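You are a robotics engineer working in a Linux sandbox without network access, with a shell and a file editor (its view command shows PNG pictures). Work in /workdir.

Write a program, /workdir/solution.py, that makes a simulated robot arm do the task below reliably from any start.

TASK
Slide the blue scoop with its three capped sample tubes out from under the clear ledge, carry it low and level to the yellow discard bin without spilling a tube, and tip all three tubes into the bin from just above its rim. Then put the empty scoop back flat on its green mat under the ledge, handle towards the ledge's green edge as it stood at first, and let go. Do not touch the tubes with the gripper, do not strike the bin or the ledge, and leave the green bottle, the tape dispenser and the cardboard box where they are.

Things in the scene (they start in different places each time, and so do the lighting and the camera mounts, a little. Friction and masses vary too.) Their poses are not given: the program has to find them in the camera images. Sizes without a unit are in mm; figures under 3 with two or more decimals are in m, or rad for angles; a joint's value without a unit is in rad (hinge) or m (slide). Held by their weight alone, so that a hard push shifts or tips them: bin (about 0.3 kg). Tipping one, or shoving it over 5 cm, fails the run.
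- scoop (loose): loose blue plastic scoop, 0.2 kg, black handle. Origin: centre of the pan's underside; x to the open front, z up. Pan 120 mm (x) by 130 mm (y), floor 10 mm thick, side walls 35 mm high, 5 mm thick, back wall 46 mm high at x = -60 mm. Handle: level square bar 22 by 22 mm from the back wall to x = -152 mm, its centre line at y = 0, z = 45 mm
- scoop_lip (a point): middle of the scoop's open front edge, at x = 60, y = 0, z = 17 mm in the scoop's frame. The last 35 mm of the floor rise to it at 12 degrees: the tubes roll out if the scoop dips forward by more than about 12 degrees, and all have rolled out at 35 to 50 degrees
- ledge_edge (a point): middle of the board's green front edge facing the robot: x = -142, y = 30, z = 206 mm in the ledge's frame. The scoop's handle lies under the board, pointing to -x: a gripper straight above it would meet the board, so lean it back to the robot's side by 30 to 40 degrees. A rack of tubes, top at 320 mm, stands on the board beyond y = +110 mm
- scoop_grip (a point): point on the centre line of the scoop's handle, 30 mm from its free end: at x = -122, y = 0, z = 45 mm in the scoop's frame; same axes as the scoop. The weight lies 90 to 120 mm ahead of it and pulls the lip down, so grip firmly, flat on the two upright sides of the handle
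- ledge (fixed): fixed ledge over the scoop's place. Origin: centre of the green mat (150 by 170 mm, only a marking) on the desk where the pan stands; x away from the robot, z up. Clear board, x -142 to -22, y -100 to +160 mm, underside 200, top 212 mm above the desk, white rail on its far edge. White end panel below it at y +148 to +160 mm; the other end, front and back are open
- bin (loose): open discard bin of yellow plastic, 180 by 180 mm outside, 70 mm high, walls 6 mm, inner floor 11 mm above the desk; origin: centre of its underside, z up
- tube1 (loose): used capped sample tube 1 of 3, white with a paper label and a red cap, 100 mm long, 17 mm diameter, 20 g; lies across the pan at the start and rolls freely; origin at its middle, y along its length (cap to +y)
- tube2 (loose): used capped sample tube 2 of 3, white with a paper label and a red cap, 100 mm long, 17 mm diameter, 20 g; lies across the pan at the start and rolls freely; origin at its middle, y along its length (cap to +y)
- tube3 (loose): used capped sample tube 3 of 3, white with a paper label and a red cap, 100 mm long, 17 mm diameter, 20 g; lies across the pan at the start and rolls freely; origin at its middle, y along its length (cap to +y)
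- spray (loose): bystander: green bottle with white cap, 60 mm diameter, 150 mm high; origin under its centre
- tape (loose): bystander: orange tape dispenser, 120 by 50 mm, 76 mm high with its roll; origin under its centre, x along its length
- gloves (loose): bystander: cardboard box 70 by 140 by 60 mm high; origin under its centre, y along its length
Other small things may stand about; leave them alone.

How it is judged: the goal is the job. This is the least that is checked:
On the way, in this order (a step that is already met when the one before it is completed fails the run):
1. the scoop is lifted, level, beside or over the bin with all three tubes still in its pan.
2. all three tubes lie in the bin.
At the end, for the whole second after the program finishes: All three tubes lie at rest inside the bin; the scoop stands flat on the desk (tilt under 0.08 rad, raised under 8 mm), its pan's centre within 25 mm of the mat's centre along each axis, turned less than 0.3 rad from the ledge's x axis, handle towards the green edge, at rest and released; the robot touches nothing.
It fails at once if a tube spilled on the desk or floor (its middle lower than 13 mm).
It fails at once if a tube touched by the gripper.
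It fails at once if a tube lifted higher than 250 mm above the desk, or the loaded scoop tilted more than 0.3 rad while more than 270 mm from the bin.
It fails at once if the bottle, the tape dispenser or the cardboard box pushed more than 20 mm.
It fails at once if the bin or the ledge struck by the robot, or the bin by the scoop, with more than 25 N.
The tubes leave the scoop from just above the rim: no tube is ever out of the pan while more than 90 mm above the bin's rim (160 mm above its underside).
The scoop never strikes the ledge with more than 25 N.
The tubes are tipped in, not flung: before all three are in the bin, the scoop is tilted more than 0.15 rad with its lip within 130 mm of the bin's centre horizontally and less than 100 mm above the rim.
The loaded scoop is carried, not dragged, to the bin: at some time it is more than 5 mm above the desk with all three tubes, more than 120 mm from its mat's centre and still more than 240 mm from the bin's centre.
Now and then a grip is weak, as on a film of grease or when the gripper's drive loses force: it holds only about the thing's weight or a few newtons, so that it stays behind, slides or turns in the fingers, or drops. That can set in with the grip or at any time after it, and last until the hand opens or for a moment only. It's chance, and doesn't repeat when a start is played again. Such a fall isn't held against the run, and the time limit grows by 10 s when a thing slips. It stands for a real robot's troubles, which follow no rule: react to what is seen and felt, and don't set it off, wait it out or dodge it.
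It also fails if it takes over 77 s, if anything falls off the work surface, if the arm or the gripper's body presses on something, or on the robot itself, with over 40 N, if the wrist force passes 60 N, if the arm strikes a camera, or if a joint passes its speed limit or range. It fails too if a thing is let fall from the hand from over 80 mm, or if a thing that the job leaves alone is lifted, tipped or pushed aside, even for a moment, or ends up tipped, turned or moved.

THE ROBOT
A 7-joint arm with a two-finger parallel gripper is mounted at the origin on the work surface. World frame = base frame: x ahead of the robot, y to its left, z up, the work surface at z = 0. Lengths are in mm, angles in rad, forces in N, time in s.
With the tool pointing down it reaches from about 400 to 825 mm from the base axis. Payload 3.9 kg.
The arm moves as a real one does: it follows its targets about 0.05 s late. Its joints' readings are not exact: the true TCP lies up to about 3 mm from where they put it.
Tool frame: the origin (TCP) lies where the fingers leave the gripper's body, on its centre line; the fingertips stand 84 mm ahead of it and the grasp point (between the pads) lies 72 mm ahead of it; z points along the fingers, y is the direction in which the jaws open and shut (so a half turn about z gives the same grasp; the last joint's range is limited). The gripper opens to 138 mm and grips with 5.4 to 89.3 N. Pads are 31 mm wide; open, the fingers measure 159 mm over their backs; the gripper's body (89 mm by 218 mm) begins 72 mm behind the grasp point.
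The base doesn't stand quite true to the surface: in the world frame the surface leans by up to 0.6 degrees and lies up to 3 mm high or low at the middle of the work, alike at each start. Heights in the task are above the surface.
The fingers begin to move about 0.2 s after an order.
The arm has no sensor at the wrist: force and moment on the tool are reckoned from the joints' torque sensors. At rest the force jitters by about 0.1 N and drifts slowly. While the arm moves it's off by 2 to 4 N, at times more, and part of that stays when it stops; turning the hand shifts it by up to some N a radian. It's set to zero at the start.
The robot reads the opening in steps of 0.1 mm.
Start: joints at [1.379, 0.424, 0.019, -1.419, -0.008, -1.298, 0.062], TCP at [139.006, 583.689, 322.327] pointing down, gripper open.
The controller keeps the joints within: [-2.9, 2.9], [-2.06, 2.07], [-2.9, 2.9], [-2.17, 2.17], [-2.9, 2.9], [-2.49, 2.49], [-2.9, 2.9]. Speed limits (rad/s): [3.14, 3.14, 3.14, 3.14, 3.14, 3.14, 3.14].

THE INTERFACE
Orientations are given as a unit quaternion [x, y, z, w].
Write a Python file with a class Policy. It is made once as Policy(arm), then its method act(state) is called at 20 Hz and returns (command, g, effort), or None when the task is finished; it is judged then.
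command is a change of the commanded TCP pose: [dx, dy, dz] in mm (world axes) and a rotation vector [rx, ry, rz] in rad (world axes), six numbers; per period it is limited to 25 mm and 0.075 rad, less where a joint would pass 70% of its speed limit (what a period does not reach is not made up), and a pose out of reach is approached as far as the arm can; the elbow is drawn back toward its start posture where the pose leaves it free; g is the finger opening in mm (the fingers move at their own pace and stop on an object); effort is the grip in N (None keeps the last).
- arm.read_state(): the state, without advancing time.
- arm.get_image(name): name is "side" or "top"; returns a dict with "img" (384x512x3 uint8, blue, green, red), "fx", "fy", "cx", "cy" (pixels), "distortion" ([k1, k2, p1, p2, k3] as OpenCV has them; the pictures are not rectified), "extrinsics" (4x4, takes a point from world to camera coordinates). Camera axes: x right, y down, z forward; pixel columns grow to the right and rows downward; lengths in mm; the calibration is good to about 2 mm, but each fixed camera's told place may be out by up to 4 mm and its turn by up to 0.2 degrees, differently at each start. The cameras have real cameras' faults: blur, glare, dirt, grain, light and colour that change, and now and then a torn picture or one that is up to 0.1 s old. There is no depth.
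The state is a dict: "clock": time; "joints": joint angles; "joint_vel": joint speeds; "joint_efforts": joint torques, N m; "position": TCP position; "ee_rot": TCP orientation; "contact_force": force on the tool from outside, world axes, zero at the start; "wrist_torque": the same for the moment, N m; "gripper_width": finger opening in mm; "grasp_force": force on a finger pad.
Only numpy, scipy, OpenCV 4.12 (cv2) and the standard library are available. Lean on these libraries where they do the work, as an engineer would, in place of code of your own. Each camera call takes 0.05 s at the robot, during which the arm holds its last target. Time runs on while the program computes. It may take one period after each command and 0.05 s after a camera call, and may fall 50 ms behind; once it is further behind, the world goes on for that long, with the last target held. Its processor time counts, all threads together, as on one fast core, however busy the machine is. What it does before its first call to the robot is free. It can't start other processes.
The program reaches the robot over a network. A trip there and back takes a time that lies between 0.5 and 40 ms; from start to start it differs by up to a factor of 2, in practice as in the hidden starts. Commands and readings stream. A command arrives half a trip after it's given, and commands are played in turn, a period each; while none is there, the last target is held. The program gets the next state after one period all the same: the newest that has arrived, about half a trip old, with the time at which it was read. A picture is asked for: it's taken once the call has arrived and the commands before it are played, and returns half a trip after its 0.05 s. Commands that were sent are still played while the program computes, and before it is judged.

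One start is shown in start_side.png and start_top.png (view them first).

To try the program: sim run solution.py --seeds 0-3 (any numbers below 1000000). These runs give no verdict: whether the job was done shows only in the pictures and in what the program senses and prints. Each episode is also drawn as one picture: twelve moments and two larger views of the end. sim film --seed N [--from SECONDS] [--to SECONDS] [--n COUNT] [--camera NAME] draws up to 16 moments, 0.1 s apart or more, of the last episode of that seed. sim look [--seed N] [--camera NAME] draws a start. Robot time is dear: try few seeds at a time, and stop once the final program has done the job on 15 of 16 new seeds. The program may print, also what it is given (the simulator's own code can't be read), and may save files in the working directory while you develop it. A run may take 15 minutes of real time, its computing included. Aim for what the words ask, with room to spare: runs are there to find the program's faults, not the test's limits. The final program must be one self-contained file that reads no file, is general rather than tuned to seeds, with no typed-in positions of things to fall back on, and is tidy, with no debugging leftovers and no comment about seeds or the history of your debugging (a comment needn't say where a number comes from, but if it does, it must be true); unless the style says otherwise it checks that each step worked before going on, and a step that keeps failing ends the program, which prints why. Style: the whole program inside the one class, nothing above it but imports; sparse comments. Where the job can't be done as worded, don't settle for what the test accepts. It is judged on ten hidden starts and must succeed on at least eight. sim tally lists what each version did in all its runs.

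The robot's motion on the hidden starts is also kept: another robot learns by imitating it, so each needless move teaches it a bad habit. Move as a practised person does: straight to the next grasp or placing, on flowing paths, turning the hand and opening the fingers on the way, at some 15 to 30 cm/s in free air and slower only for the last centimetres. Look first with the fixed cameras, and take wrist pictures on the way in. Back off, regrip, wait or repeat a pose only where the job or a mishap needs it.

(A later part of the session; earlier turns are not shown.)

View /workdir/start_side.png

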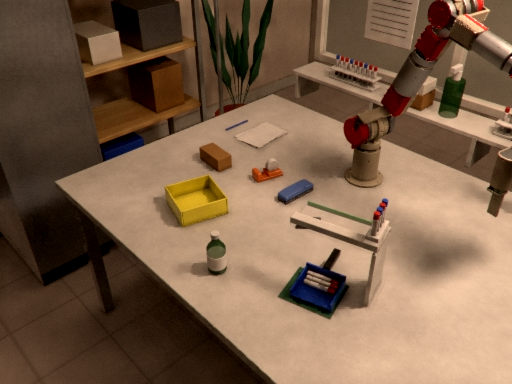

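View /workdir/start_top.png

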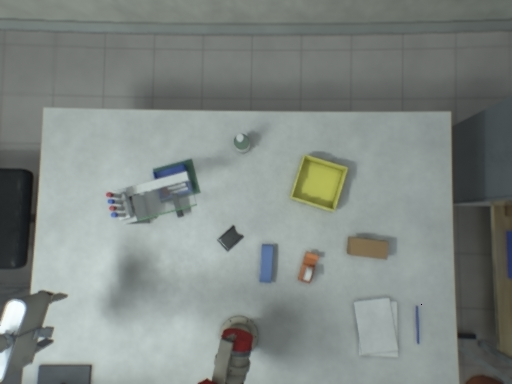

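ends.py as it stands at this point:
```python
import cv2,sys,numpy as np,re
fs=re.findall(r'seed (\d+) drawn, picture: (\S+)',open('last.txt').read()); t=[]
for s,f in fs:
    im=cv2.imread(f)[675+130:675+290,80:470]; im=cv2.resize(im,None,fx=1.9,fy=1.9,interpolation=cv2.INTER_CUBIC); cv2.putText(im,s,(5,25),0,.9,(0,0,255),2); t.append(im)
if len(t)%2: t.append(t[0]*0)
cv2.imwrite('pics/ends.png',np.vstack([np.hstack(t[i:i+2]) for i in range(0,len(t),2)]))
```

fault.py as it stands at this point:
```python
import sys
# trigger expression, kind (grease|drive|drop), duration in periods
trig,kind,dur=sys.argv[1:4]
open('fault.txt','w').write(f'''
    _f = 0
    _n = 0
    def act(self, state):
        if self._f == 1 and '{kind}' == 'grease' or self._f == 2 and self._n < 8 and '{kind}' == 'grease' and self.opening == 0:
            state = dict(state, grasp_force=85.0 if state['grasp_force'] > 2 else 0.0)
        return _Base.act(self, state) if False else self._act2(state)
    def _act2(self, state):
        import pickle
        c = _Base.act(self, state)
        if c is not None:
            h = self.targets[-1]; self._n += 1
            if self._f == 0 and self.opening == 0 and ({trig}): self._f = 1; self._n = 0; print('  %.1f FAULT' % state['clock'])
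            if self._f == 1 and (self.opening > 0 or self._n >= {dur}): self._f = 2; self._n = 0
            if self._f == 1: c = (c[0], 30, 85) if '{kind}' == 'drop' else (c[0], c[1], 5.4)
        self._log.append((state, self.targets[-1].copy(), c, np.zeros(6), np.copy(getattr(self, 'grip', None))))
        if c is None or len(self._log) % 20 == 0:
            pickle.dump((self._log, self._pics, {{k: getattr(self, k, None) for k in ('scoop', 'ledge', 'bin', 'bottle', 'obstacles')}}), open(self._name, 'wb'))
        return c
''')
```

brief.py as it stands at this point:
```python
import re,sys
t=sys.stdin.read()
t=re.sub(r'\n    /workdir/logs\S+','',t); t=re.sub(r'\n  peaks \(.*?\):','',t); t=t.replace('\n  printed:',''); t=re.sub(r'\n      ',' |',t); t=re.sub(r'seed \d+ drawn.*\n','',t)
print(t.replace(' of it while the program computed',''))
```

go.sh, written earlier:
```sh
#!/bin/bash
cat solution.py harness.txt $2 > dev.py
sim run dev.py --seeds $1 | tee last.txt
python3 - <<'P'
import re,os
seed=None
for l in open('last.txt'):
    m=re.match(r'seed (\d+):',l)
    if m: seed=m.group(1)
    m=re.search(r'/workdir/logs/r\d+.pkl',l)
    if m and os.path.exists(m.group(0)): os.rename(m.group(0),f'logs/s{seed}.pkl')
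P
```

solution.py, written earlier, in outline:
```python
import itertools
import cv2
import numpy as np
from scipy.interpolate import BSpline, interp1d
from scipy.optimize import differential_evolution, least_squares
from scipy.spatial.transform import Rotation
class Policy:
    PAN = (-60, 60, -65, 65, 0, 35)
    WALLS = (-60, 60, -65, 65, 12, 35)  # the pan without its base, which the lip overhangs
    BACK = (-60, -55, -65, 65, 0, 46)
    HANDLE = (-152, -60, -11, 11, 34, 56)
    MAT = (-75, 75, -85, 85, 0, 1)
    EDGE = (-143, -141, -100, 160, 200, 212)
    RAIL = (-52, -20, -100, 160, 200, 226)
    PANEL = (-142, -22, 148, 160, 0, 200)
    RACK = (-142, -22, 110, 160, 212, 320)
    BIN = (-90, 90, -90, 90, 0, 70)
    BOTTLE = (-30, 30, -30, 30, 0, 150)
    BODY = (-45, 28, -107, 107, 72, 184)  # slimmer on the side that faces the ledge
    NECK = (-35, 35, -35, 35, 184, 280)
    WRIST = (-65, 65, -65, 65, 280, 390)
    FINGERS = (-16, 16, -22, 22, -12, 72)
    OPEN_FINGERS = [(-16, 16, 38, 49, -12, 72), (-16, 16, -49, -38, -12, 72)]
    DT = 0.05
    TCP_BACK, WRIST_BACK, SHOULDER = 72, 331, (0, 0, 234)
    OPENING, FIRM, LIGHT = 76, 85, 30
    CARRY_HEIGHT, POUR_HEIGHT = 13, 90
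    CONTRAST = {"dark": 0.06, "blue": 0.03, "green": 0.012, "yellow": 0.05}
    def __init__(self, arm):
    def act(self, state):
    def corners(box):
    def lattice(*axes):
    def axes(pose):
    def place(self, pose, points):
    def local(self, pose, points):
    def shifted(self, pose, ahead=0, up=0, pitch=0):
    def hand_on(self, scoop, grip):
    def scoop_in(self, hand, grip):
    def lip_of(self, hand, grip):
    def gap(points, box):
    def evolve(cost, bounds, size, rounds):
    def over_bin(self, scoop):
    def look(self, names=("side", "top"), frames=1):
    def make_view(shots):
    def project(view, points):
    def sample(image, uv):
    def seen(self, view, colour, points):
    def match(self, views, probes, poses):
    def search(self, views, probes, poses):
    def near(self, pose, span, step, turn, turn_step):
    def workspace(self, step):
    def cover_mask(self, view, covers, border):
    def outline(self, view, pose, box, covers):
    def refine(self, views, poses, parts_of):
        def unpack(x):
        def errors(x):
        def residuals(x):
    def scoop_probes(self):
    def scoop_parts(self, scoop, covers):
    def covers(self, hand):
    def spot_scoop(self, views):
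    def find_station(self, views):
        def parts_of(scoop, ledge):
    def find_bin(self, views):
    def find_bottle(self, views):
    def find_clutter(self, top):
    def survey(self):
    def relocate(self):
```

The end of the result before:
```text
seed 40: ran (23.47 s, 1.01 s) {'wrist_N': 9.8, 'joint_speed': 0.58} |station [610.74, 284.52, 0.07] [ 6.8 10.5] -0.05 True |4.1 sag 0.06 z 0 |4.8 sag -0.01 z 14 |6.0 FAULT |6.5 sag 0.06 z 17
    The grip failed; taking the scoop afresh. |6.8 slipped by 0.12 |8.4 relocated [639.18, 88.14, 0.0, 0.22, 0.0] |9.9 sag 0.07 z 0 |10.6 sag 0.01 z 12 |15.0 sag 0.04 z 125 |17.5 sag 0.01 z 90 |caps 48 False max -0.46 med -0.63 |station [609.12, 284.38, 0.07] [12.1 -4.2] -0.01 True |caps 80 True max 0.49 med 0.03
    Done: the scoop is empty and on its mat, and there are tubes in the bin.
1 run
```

```bash
cd /workdir && python3 ends.py; python3 fault.py "self.loaded and self.scoop_in(h,self.grip)[4]>0.25" drive 1000 && cp pics/ends.png pics/e40.png && ./go.sh 41 fault.txt | python3 brief.py | cut -c1-900; grep drawn last.txt
```

```text
seed 41: ran (25.8 s, 0.81 s) {'wrist_N': 6.1, 'joint_speed': 0.27} |station [626.1, 292.14, 0.42] [11.1 -4.2] 0.02 True |4.2 sag 0.00 z 0 |5.0 sag 0.02 z 13 |6.3 sag -0.02 z 19 |8.8 FAULT
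    The grip failed; taking the scoop afresh. |11.5 slipped by 0.32 |caps 48 False max -0.37 med -0.44 |18.6 relocated [611.36, -40.95, 0.0, -0.47, 0.0] |20.2 sag -0.02 z 0 |station [625.16, 292.52, 0.42] [11.6  2.2] 0.0 True |caps 80 True max 0.28 med 0.06
    Done: the scoop is empty and on its mat, and there are tubes in the bin.
1 run

seed 41 drawn, picture: /workdir/pics/film_49_41.png
```

View /workdir/pics/film_49_41.png

View /workdir/pics/e40.png

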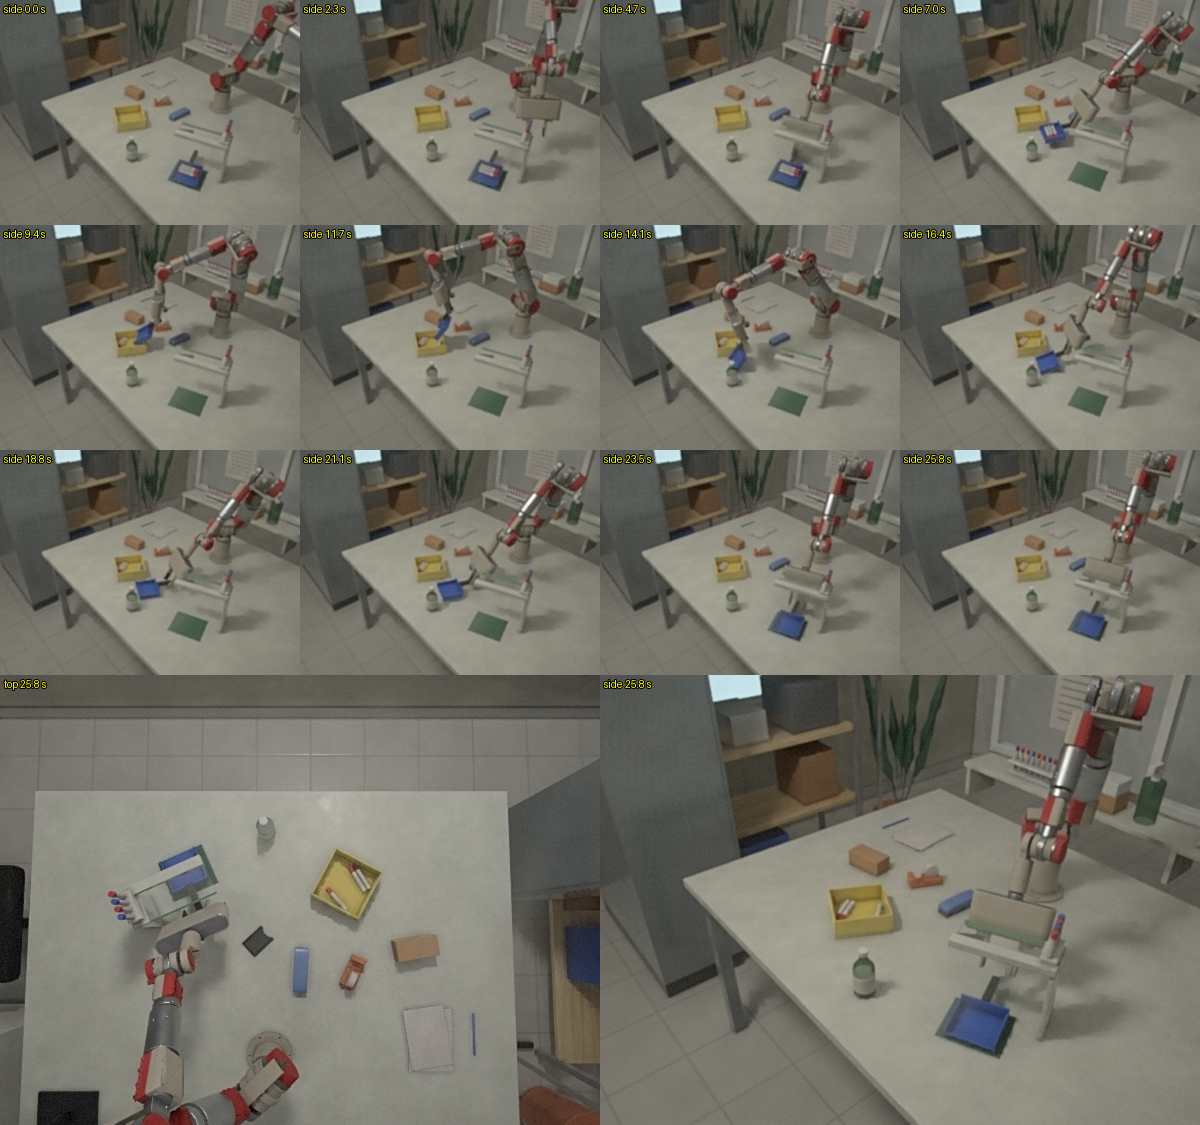

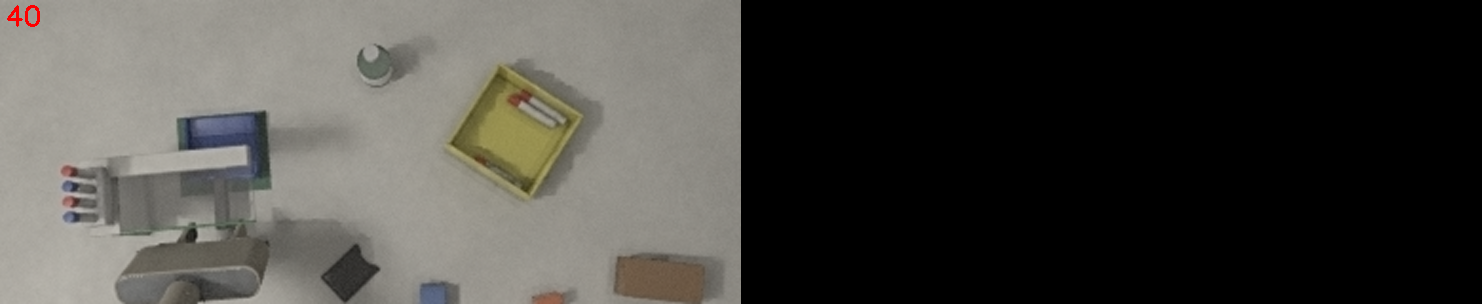

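```bash
cd /workdir && sim run solution.py --seeds 100-107 | tee last.txt | python3 brief.py | cut -c1-400; cp last.txt final_a.txt; python3 ends.py
```

View /workdir/pics/ends.png

```text
seed 100: ran (19.07 s, 0.56 s) {'wrist_N': 5.45, 'joint_speed': 0.7}
    Done: the scoop is empty and on its mat, and there are tubes in the bin.
seed 101: ran (20.65 s, 0.74 s) {'wrist_N': 5.15, 'joint_speed': 0.34}
    The grip failed; taking the scoop afresh.
    Done: the scoop is empty and on its mat, and there are tubes in the bin.
seed 102: ran (19.53 s, 0.65 s) {'wrist_N': 7.35, 'joint_speed': 0.6}
    Done: the scoop is empty and on its mat, and there are tubes in the bin.
seed 103: ran (24.3 s, 0.92 s) {'wrist_N': 42.98, 'joint_speed': 0.81}
    The grip failed; taking the scoop afresh.
    Stopped: the arm is blocked
seed 104: ran (19.01 s, 0.62 s) {'wrist_N': 6.95, 'joint_speed': 0.46}
    Done: the scoop is empty and on its mat, and there are tubes in the bin.
seed 105: ran (21.32 s, 0.72 s) {'wrist_N': 6.35, 'joint_speed': 0.36}
    The grip failed; taking the scoop afresh.
    Done: the scoop is empty and on its mat, and there are tubes in the bin.
seed 106: ran (19.22 s, 0.85 s) {'wrist_N': 8.55, 'joint_speed': 0.67}
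    Done: the scoop is empty and on its mat, and there are tubes in the bin.
seed 107: ran (24.7 s, 0.93 s) {'wrist_N': 12.76, 'joint_speed': 0.37}
    The scoop is empty and on its mat, but no tube is to be seen in the bin.
8 run
```

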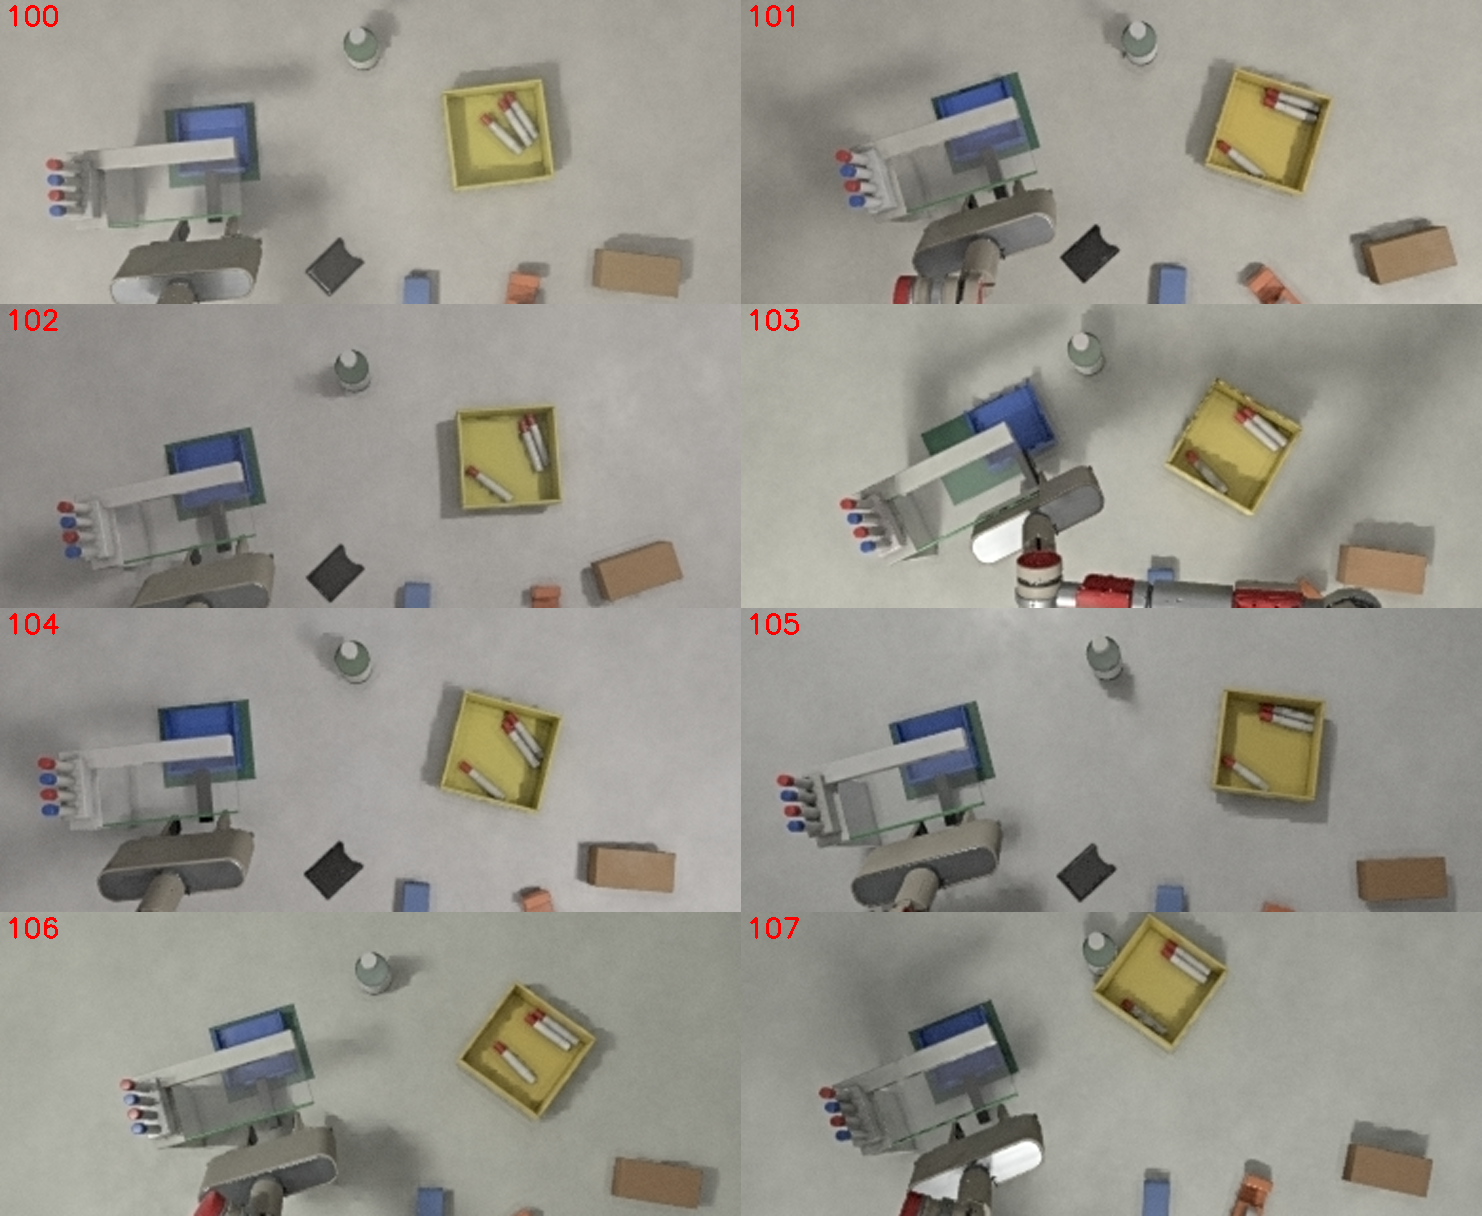

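```bash
cd /workdir && grep drawn last.txt; sim tally | tail -3; sim film --seed 107 --from 8 --to 16 --n 16 --camera side
```

```text
seed 100 drawn, picture: /workdir/pics/film_57_100.png
seed 101 drawn, picture: /workdir/pics/film_57_101.png
seed 102 drawn, picture: /workdir/pics/film_57_102.png
seed 103 drawn, picture: /workdir/pics/film_57_103.png
seed 104 drawn, picture: /workdir/pics/film_57_104.png
seed 105 drawn, picture: /workdir/pics/film_57_105.png
seed 106 drawn, picture: /workdir/pics/film_57_106.png
seed 107 drawn, picture: /workdir/pics/film_57_107.png
version 17, dev.py: 1 runs, on seeds 40; peak wrist force 10 N, highest fall 62 mm, largest shift of a thing to be left alone 0 mm
version 18, dev.py: 1 runs, on seeds 41; peak wrist force 6 N, highest fall 36 mm, largest shift of a thing to be left alone 0 mm
version 19, solution.py as it stands: 8 runs, on seeds 100-107; peak wrist force 43 N, highest fall 72 mm, largest shift of a thing to be left alone 1 mm
picture: /workdir/pics/part_2_107.png
```

View /workdir/pics/film_57_107.png

View /workdir/pics/part_2_107.png

View /workdir/pics/film_57_103.png

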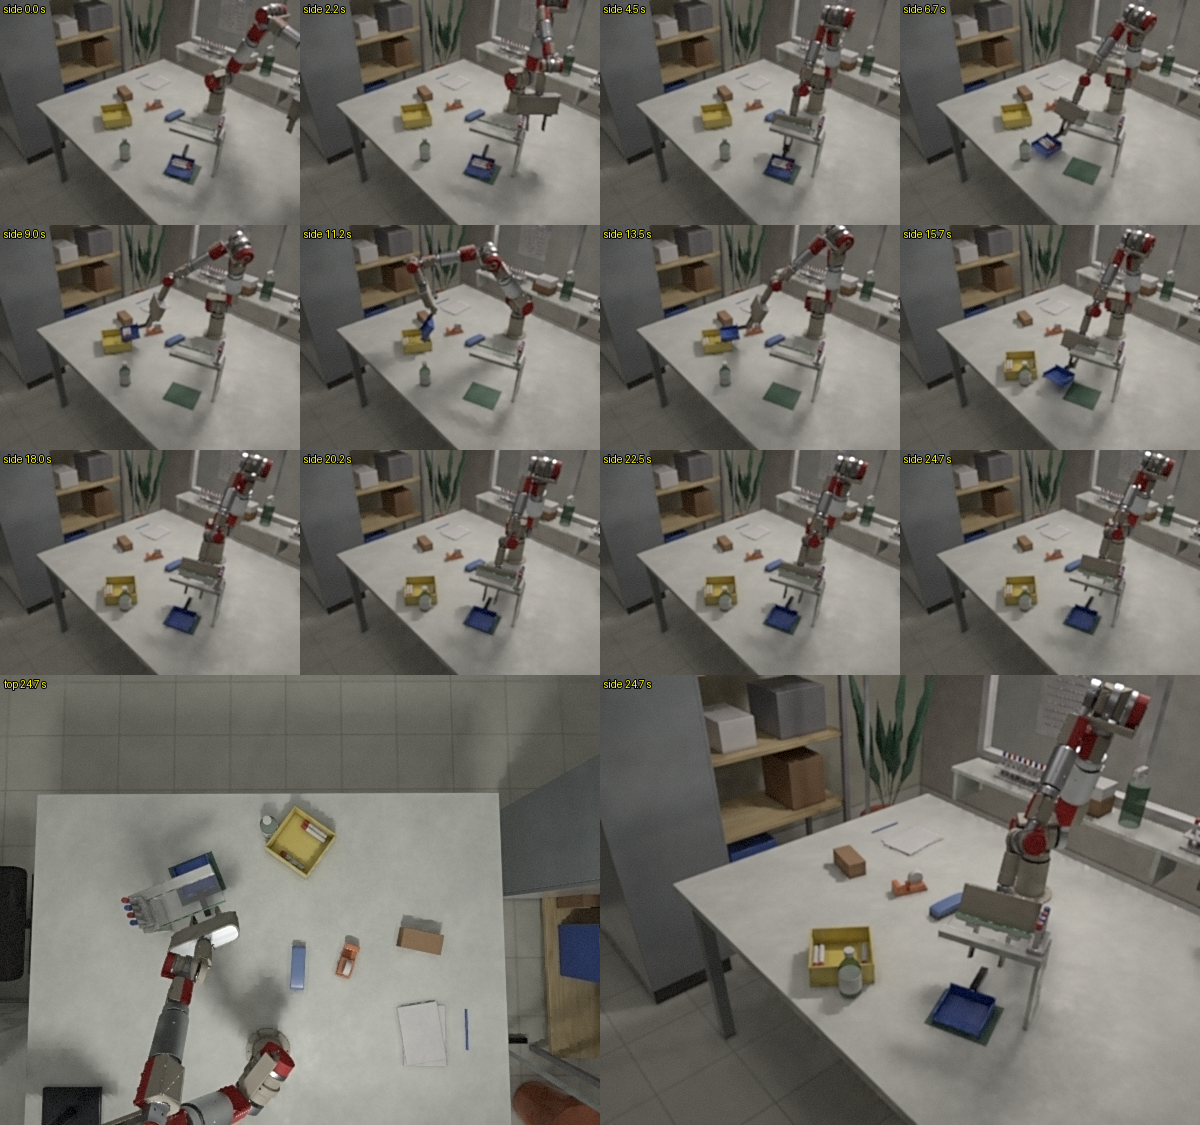

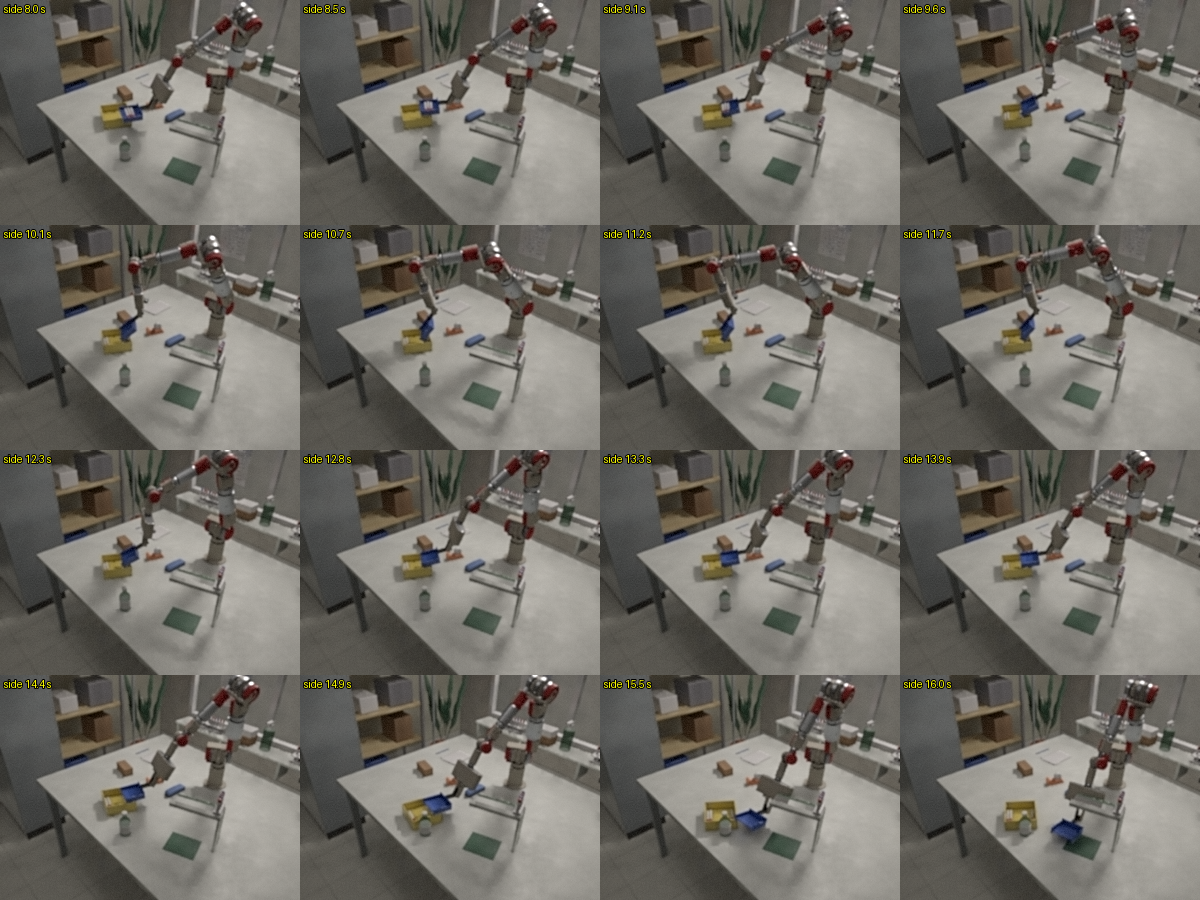

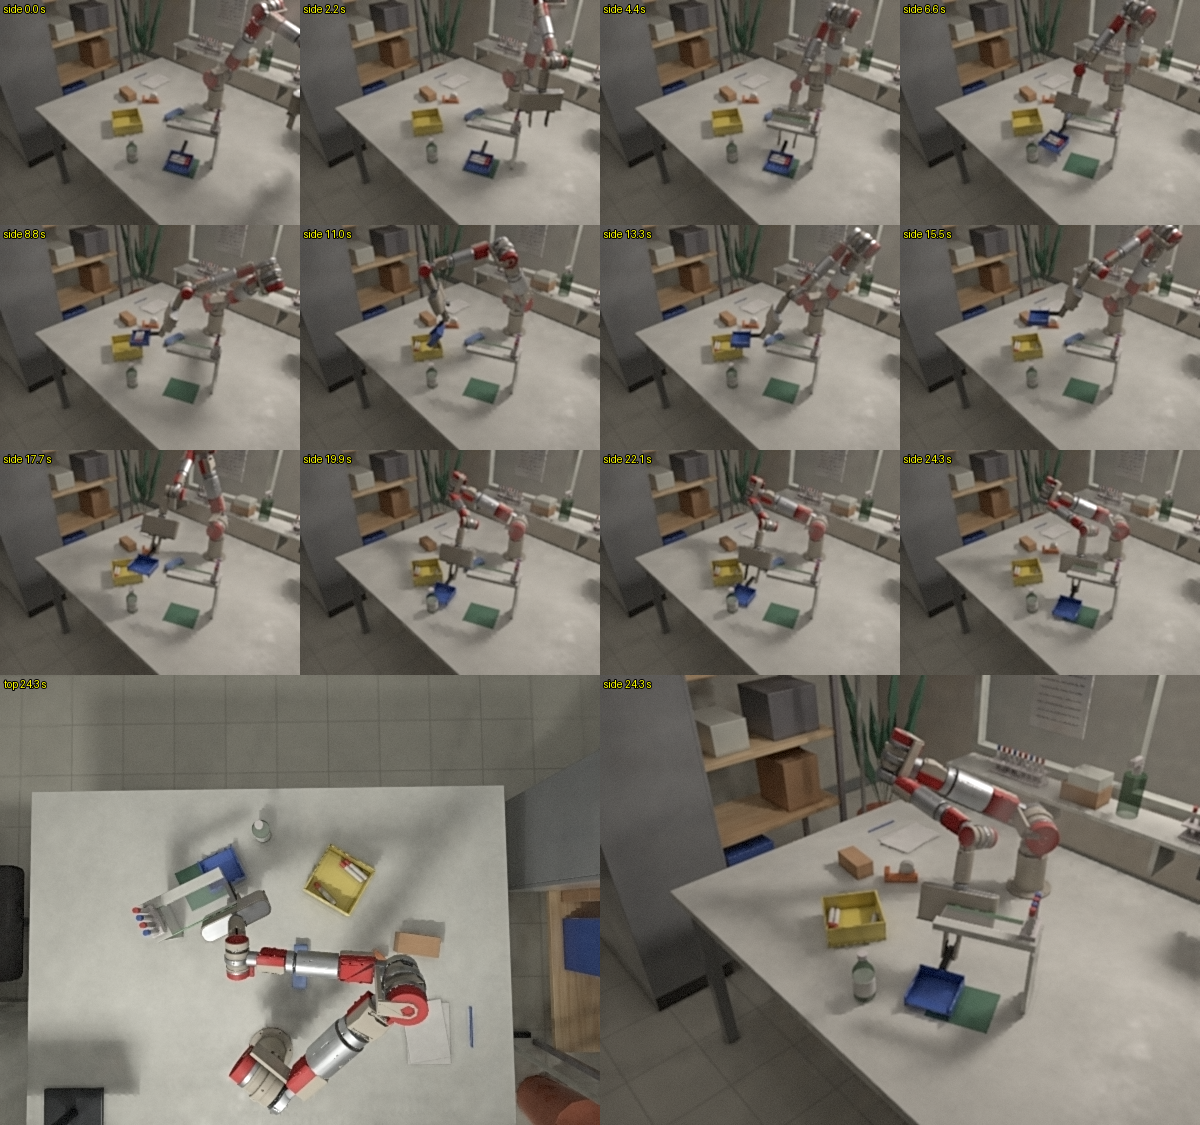

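```bash
cd /workdir && sim film --seed 103 --from 10 --to 24.3 --n 16 --camera side; sim film --seed 107 --from 11.5 --to 19 --n 16 --camera side; sim film --seed 101 --from 4 --to 8 --n 16 --camera side;  sim film --seed 105 --from 4 --to 8.5 --n 16 --camera side; sim film --seed 107 --from 11.5 --to 19 --n 16 --camera top; sim film --seed 103 --from 12 --to 24.3 --n 16 --camera top
```

```text
picture: /workdir/pics/part_3_103.png
picture: /workdir/pics/part_4_107.png
picture: /workdir/pics/part_5_101.png
picture: /workdir/pics/part_6_105.png
picture: /workdir/pics/part_7_107.png
picture: /workdir/pics/part_8_103.png
```

View /workdir/pics/part_3_103.png

View /workdir/pics/part_4_107.png

View /workdir/pics/part_5_101.png

View /workdir/pics/part_8_103.png

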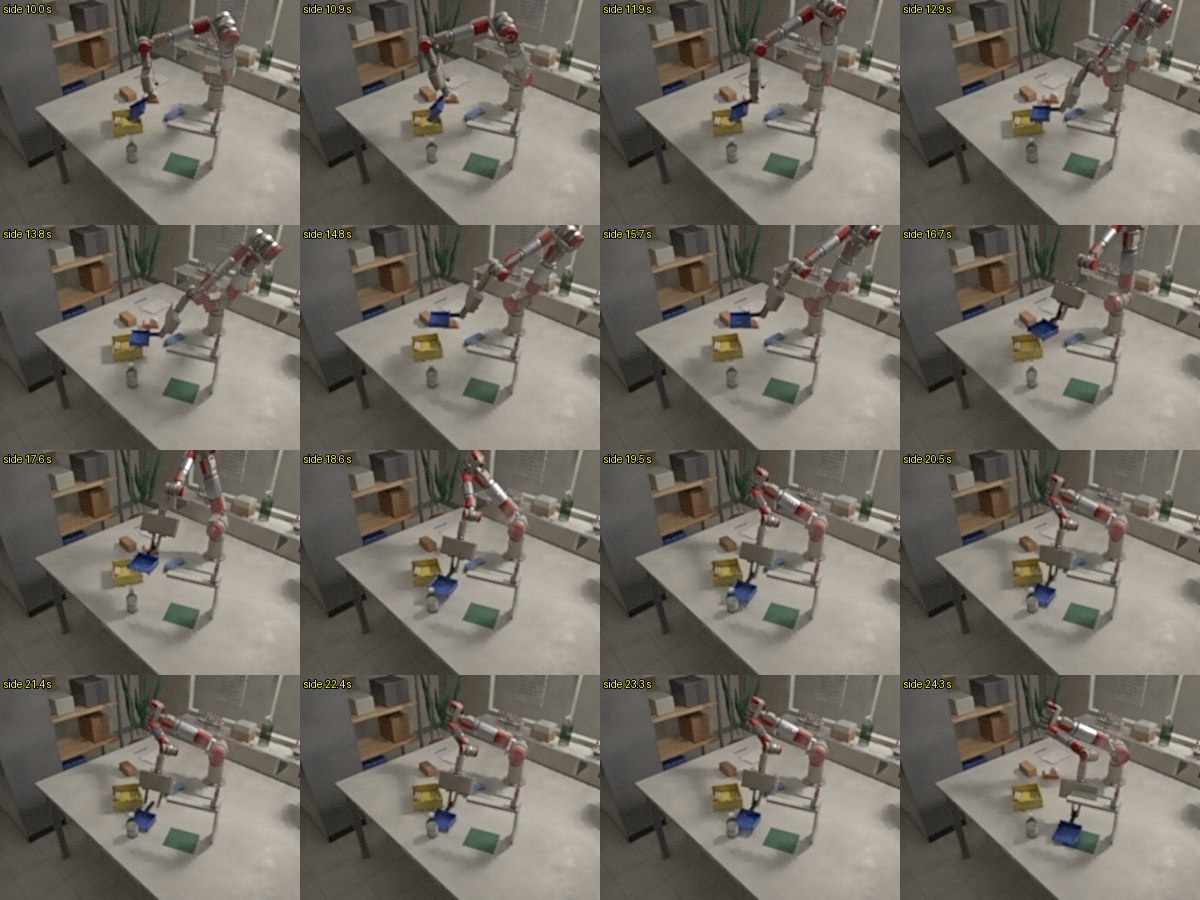

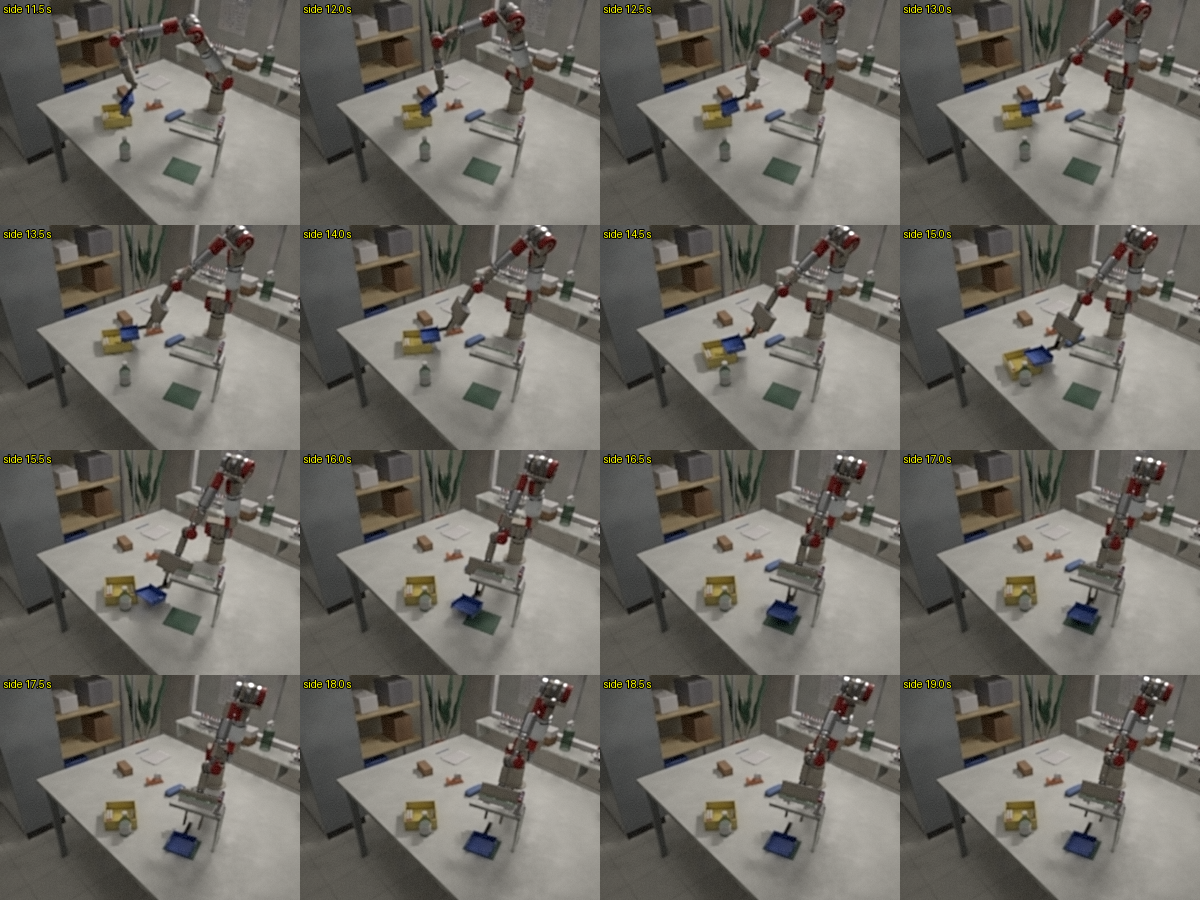

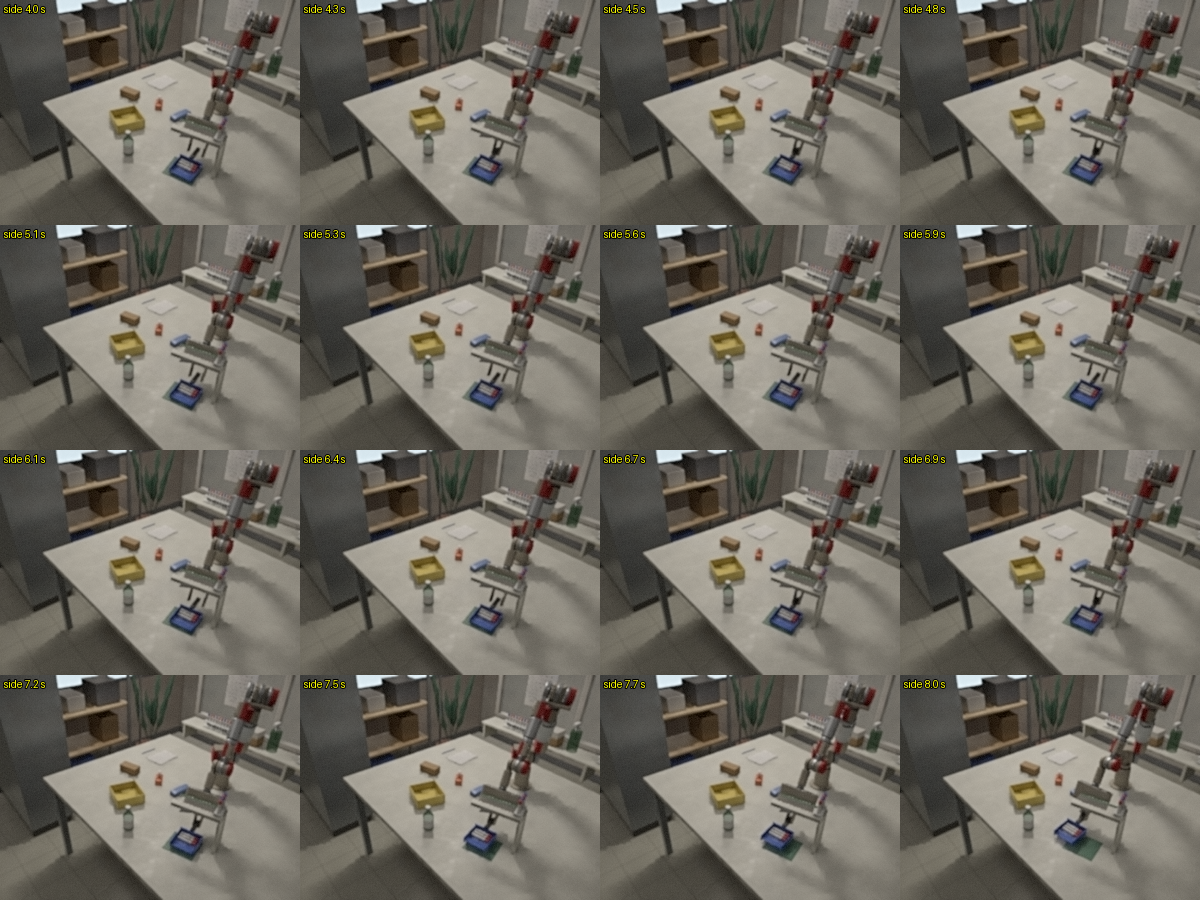

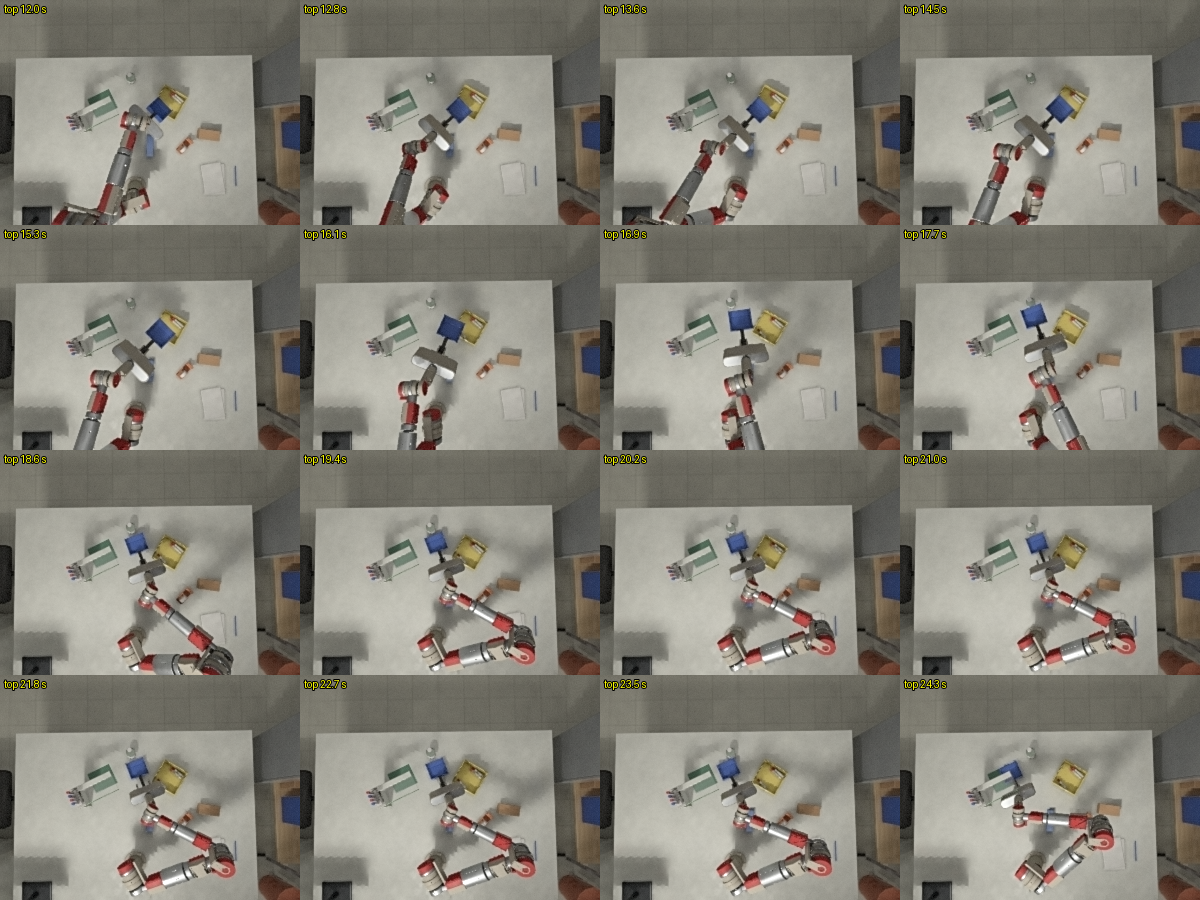

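```bash
cd /workdir && cp solution.py v19.py && ./go.sh 101,103,105,107 | python3 brief.py | cut -c1-900
```

```text
seed 101: ran (20.77 s, 0.91 s) {'wrist_N': 5.38, 'joint_speed': 0.34} |station [628.34, 242.74, 0.31] [-0.5 12.9] -0.03 True |4.3 sag 0.02 z 0
    The grip failed; taking the scoop afresh. |5.1 relocated [622.39, 255.6, 0.0, 0.29, 0.0] |6.6 sag 0.03 z -0 |7.3 sag 0.00 z 14 |8.3 sag 0.01 z 18 |12.6 sag 0.06 z 126 |15.0 sag 0.02 z 90 |caps 48 False max -0.28 med -0.70 |station [628.39, 242.99, 0.31] [ 6.9 -1.6] 0.0 True |caps 80 True max 0.63 med 0.09
    Done: the scoop is empty and on its mat, and there are tubes in the bin.
seed 103: ran (24.28 s, 0.91 s) {'wrist_N': 42.76, 'joint_speed': 0.81} |station [587.2, 231.82, 0.44] [  8.5 -11.7] 0.04 True |4.7 sag 0.00 z 0 |5.4 sag -0.02 z 9 |6.0 sag -0.01 z 20 |10.7 sag 0.16 z 124 |13.2 sag 0.17 z 91
    The grip failed; taking the scoop afresh. |15.0 slipped by 0.12 |caps 48 False max -0.10 med -0.48 |20.7 relocated [650.64, -16.49, 0.0, 0.36, 0.0] |22.3 sag -0.01 z 0
    Stopped: the arm is blocked
seed 105: ran (21.39 s, 0.75 s) {'wrist_N': 5.94, 'joint_speed': 0.35} |station [609.78, 320.76, 0.27] [-1.5 -9.4] 0.01 True |4.1 sag -0.02 z 0
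    The grip failed; taking the scoop afresh. |5.0 relocated [608.59, 314.06, 0.0, 0.28, 0.0] |6.4 sag -0.02 z 0 |7.1 sag 0.01 z 14 |8.5 sag -0.02 z 19 |12.9 sag 0.17 z 127 |15.3 sag 0.09 z 93 |caps 48 False max -0.21 med -0.65 |station [609.73, 320.78, 0.28] [ 5.9 -2.2] -0.01 True |caps 80 True max 0.49 med 0.08
    Done: the scoop is empty and on its mat, and there are tubes in the bin.
seed 107: ran (19.82 s, 0.62 s) {'wrist_N': 4.89, 'joint_speed': 0.37} |station [610.11, 256.02, 0.38] [  1.1 -11.9] 0.12 True |4.5 sag 0.03 z 0 |5.2 sag -0.02 z 9 |6.5 sag 0.02 z 17 |10.9 sag 0.09 z 126 |13.6 sag -0.01 z 92 |caps 48 False max -0.47 med -0.64 |station [610.54, 256.76, 0.38] [ 3.  -6.1] -0.01 True |caps 80 True max 0.45 med 0.10
    Done: the scoop is empty and on its mat, and there are tubes in the bin.
4 run
```

```bash
cd /workdir && python3 - <<'P'
import pickle,numpy as np
from solution import Policy
np.set_printoptions(precision=2,suppress=True,linewidth=200)
p=Policy(None)
for s in (101,105,107,103):
    log,pics,sc=pickle.load(open(f'logs/s{s}.pkl','rb'))
    print(s)
    i0=next(i for i,l in enumerate(log) if l[2] is not None and l[2][1]==0)
    for l in log[i0+2:i0+16]:
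        st=l[0]; print('  %.2f w %.1f f %.1f'%(st['clock'],st['gripper_width'],st['grasp_force']),l[2][1:],np.array(st['contact_force']),l[4])
    print([ (round(l[0]['clock'],1),round(l[0]['gripper_width'],1),round(l[0]['grasp_force'])) for l in log[i0:330:12]])
P
```

```text
101
  3.91 w 76.0 f 0.0 (0, 85) [3.75 0.43 2.47] [-121.26   43.78   -0.47]
  4.07 w 71.6 f 0.0 (0, 85) [3.66 0.53 2.55] [-121.26   43.78   -0.47]
  4.12 w 61.2 f 0.0 (0, 85) [3.61 0.62 2.74] [-121.26   43.78   -0.47]
  4.17 w 48.7 f 0.0 (0, 85) [3.68 0.5  2.91] [-121.26   43.78   -0.47]
  4.22 w 35.4 f 0.0 (0, 85) [3.65 0.49 2.76] [-121.26   43.78   -0.47]
  4.27 w 22.1 f 2.0 (0, 85) [2.81 1.62 4.2 ] [-121.26   43.78   -0.47]
  4.32 w 21.6 f 85.0 (0, 85) [3.55 0.22 3.01] [-121.13   43.58   -0.47]
  4.43 w 21.6 f 85.0 (0, 85) [ 3.92 -0.08  2.7 ] [-121.13   43.58   -0.47]
  4.48 w 21.9 f 35.8 (0, 85) [ 3.79 -0.27  2.69] [-121.13   43.58   -0.47]
  4.53 w 22.1 f 9.4 (0, 85) [3.61 0.11 2.62] [-121.13   43.58   -0.47]
  4.58 w 22.1 f 7.5 (0, 85) [4.1  0.24 2.62] [-121.13   43.58   -0.47]
  4.63 w 22.1 f 7.4 (0, 85) [ 4.97 -0.14  2.93] [-121.13   43.58   -0.47]
  4.68 w 22.1 f 7.3 (76, 85) [4.74 0.17 2.8 ] [-121.13   43.58   -0.47]
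  4.73 w 22.1 f 7.3 (76, 85) [ 4.76 -0.11  3.07] [-121.13   43.58   -0.47]
[(3.8, 76.0, 0), (4.6, 22.1, 8), (5.5, 76.0, 0), (6.1, 76.0, 0), (6.9, 21.6, 85), (7.6, 21.6, 85), (8.2, 21.6, 85), (8.9, 21.6, 85), (9.5, 21.6, 85), (10.1, 21.6, 85), (10.7, 21.6, 85), (11.3, 21.6, 85), (11.9, 21.6, 85), (12.5, 21.6, 85), (13.3, 21.6, 85), (13.9, 21.6, 85), (14.5, 21.6, 85), (15.3, 21.6, 85), (15.9, 21.6, 85), (16.5, 21.6, 85), (17.1, 21.6, 85), (17.7, 21.6, 85)]
105
  3.71 w 76.0 f 0.0 (0, 85) [-1.46 -2.94  1.69] [-122.78   42.96   -0.47]
  3.76 w 76.0 f 0.0 (0, 85) [-1.3  -2.95  1.61] [-122.78   42.96   -0.47]
  3.81 w 76.0 f 0.0 (0, 85) [-1.32 -3.34  1.57] [-122.78   42.96   -0.47]
  3.86 w 72.9 f 0.0 (0, 85) [-1.22 -3.04  1.6 ] [-122.78   42.96   -0.47]
  3.91 w 63.1 f 0.0 (0, 85) [-1.83 -3.45  1.08] [-122.78   42.96   -0.47]
  3.96 w 50.9 f 0.0 (0, 85) [-0.7  -3.39  0.51] [-122.78   42.96   -0.47]
  4.01 w 37.8 f 0.0 (0, 85) [-1.04 -2.63  0.84] [-122.78   42.96   -0.47]
  4.06 w 24.3 f 0.0 (0, 85) [-1.12 -3.04  0.41] [-122.78   42.96   -0.47]
  4.11 w 21.6 f 85.0 (0, 85) [-1.07 -3.67  0.7 ] [-121.14   43.76   -0.47]
  4.22 w 21.6 f 85.0 (0, 85) [-1.02 -3.91 -1.13] [-121.14   43.76   -0.47]
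  4.28 w 21.8 f 47.7 (0, 85) [-0.73 -4.4  -1.7 ] [-121.14   43.76   -0.47]
  4.33 w 21.9 f 17.1 (0, 85) [-0.7  -3.94 -1.17] [-121.14   43.76   -0.47]
  4.38 w 21.9 f 15.0 (0, 85) [-0.63 -4.12 -1.07] [-121.14   43.76   -0.47]
  4.42 w 21.9 f 14.8 (0, 85) [-0.7  -4.07 -1.04] [-121.14   43.76   -0.47]
[(3.6, 76.0, 0), (4.3, 21.8, 48), (4.9, 47.0, 0), (5.8, 76.0, 0), (6.6, 21.6, 85), (7.2, 21.6, 85), (7.8, 21.6, 85), (8.4, 21.6, 85), (9.1, 21.6, 85), (9.7, 21.6, 85), (10.3, 21.6, 85), (10.9, 21.6, 85), (11.5, 21.6, 85), (12.1, 21.6, 85), (12.7, 21.6, 85), (13.5, 21.6, 85), (14.1, 21.6, 85), (14.7, 21.6, 85), (15.3, 21.6, 85), (16.1, 21.6, 85), (16.7, 21.6, 85), (17.3, 21.6, 85), (17.9, 21.6, 85)]
107
  4.15 w 76.0 f 0.0 (0, 85) [ 1.18  1.58 -1.17] [-123.4    43.84   -0.49]
  4.25 w 76.0 f 0.0 (0, 85) [ 0.88  0.7  -0.34] [-123.4    43.84   -0.49]
  4.30 w 74.1 f 0.0 (0, 85) [ 1.35 -0.01 -0.48] [-123.4    43.84   -0.49]
  4.35 w 65.0 f 0.0 (0, 85) [ 0.08  0.53 -0.57] [-123.4    43.84   -0.49]
  4.40 w 52.9 f 0.0 (0, 85) [ 0.61 -0.52 -0.61] [-123.4    43.84   -0.49]
  4.45 w 40.0 f 0.0 (0, 85) [ 1.2  -0.64 -0.42] [-123.4    43.84   -0.49]
  4.50 w 26.5 f 0.0 (0, 85) [ 1.14 -0.37 -0.94] [-123.4    43.84   -0.49]
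  4.55 w 21.6 f 84.6 (0, 85) [ 0.22 -0.07 -1.11] [-123.45   42.54   -0.49]
  4.68 w 21.6 f 84.6 (0, 85) [ 0.71  0.51 -2.32] [-123.45   42.54   -0.49]
  4.73 w 21.6 f 84.6 (0, 85) [ 0.69  0.83 -2.07] [-123.45   42.54   -0.49]
  4.78 w 21.6 f 84.6 (0, 85) [ 0.4   1.42 -2.1 ] [-123.45   42.54   -0.49]
  4.83 w 21.6 f 84.6 (0, 85) [ 0.5   1.34 -1.97] [-123.45   42.54   -0.49]
  4.88 w 21.6 f 84.6 (0, 85) [ 0.49  1.34 -1.31] [-123.45   42.54   -0.49]
  4.93 w 21.6 f 84.6 (0, 85) [ 0.91  2.18 -0.97] [-123.45   42.54   -0.49]
[(4.0, 76.0, 0), (4.8, 21.6, 85), (5.5, 21.6, 85), (6.1, 21.6, 85), (6.7, 21.6, 85), (7.3, 21.6, 85), (7.9, 21.6, 85), (8.5, 21.6, 85), (9.1, 21.6, 85), (9.7, 21.6, 85), (10.3, 21.6, 85), (10.9, 21.6, 85), (11.8, 21.6, 85), (12.4, 21.6, 85), (13.0, 21.6, 85), (13.6, 21.6, 85), (14.3, 21.6, 85), (14.9, 21.6, 85), (15.5, 21.6, 85), (16.1, 21.6, 85), (16.7, 21.6, 85), (17.3, 57.8, 0)]
103
  4.38 w 76.0 f 0.0 (0, 85) [-2.11 -1.24 -0.05] [-125.64   44.9    -0.49]
  4.54 w 71.6 f 0.0 (0, 85) [-1.43 -1.65 -0.55] [-125.64   44.9    -0.49]
  4.59 w 61.2 f 0.0 (0, 85) [-1.62 -1.66 -0.39] [-125.64   44.9    -0.49]
  4.64 w 48.7 f 0.0 (0, 85) [-1.52 -1.62 -0.44] [-125.64   44.9    -0.49]
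  4.69 w 35.4 f 0.8 (0, 85) [-1.98 -1.61  0.2 ] [-125.64   44.9    -0.49]
  4.74 w 22.3 f 68.9 (0, 85) [-6.27  2.16  1.33] [-126.42   42.75   -0.49]
  4.86 w 21.8 f 83.7 (0, 85) [-1.33 -2.52 -1.27] [-126.42   42.75   -0.49]
  4.91 w 21.8 f 83.8 (0, 85) [ 0.31 -2.15 -1.67] [-126.42   42.75   -0.49]
  4.96 w 21.8 f 83.7 (0, 85) [-0.28 -2.86 -0.97] [-126.42   42.75   -0.49]
  5.01 w 21.8 f 83.7 (0, 85) [ 0.68 -1.75 -1.73] [-126.42   42.75   -0.49]
  5.06 w 21.8 f 83.7 (0, 85) [ 0.37 -2.05 -1.53] [-126.42   42.75   -0.49]
  5.11 w 21.8 f 83.7 (0, 85) [ 0.06 -2.28 -2.75] [-126.42   42.75   -0.49]
  5.16 w 21.8 f 83.7 (0, 85) [ 0.32 -1.6  -2.42] [-126.42   42.75   -0.49]
  5.21 w 21.8 f 83.7 (0, 85) [ 0.79 -1.27 -3.07] [-126.42   42.75   -0.49]
[(4.3, 76.0, 0), (5.1, 21.8, 84), (5.7, 21.8, 84), (6.4, 21.8, 84), (7.0, 21.8, 84), (7.6, 21.8, 84), (8.2, 21.8, 84), (8.8, 21.8, 84), (9.4, 21.8, 84), (10.0, 21.6, 85), (10.6, 21.6, 85), (11.4, 21.6, 85), (12.0, 21.6, 85), (12.6, 21.6, 85), (13.2, 21.6, 85), (14.0, 21.6, 85), (14.6, 21.6, 85), (15.4, 21.6, 85), (16.0, 21.6, 85), (16.6, 21.6, 85), (17.2, 21.6, 85), (17.8, 21.6, 85)]
```

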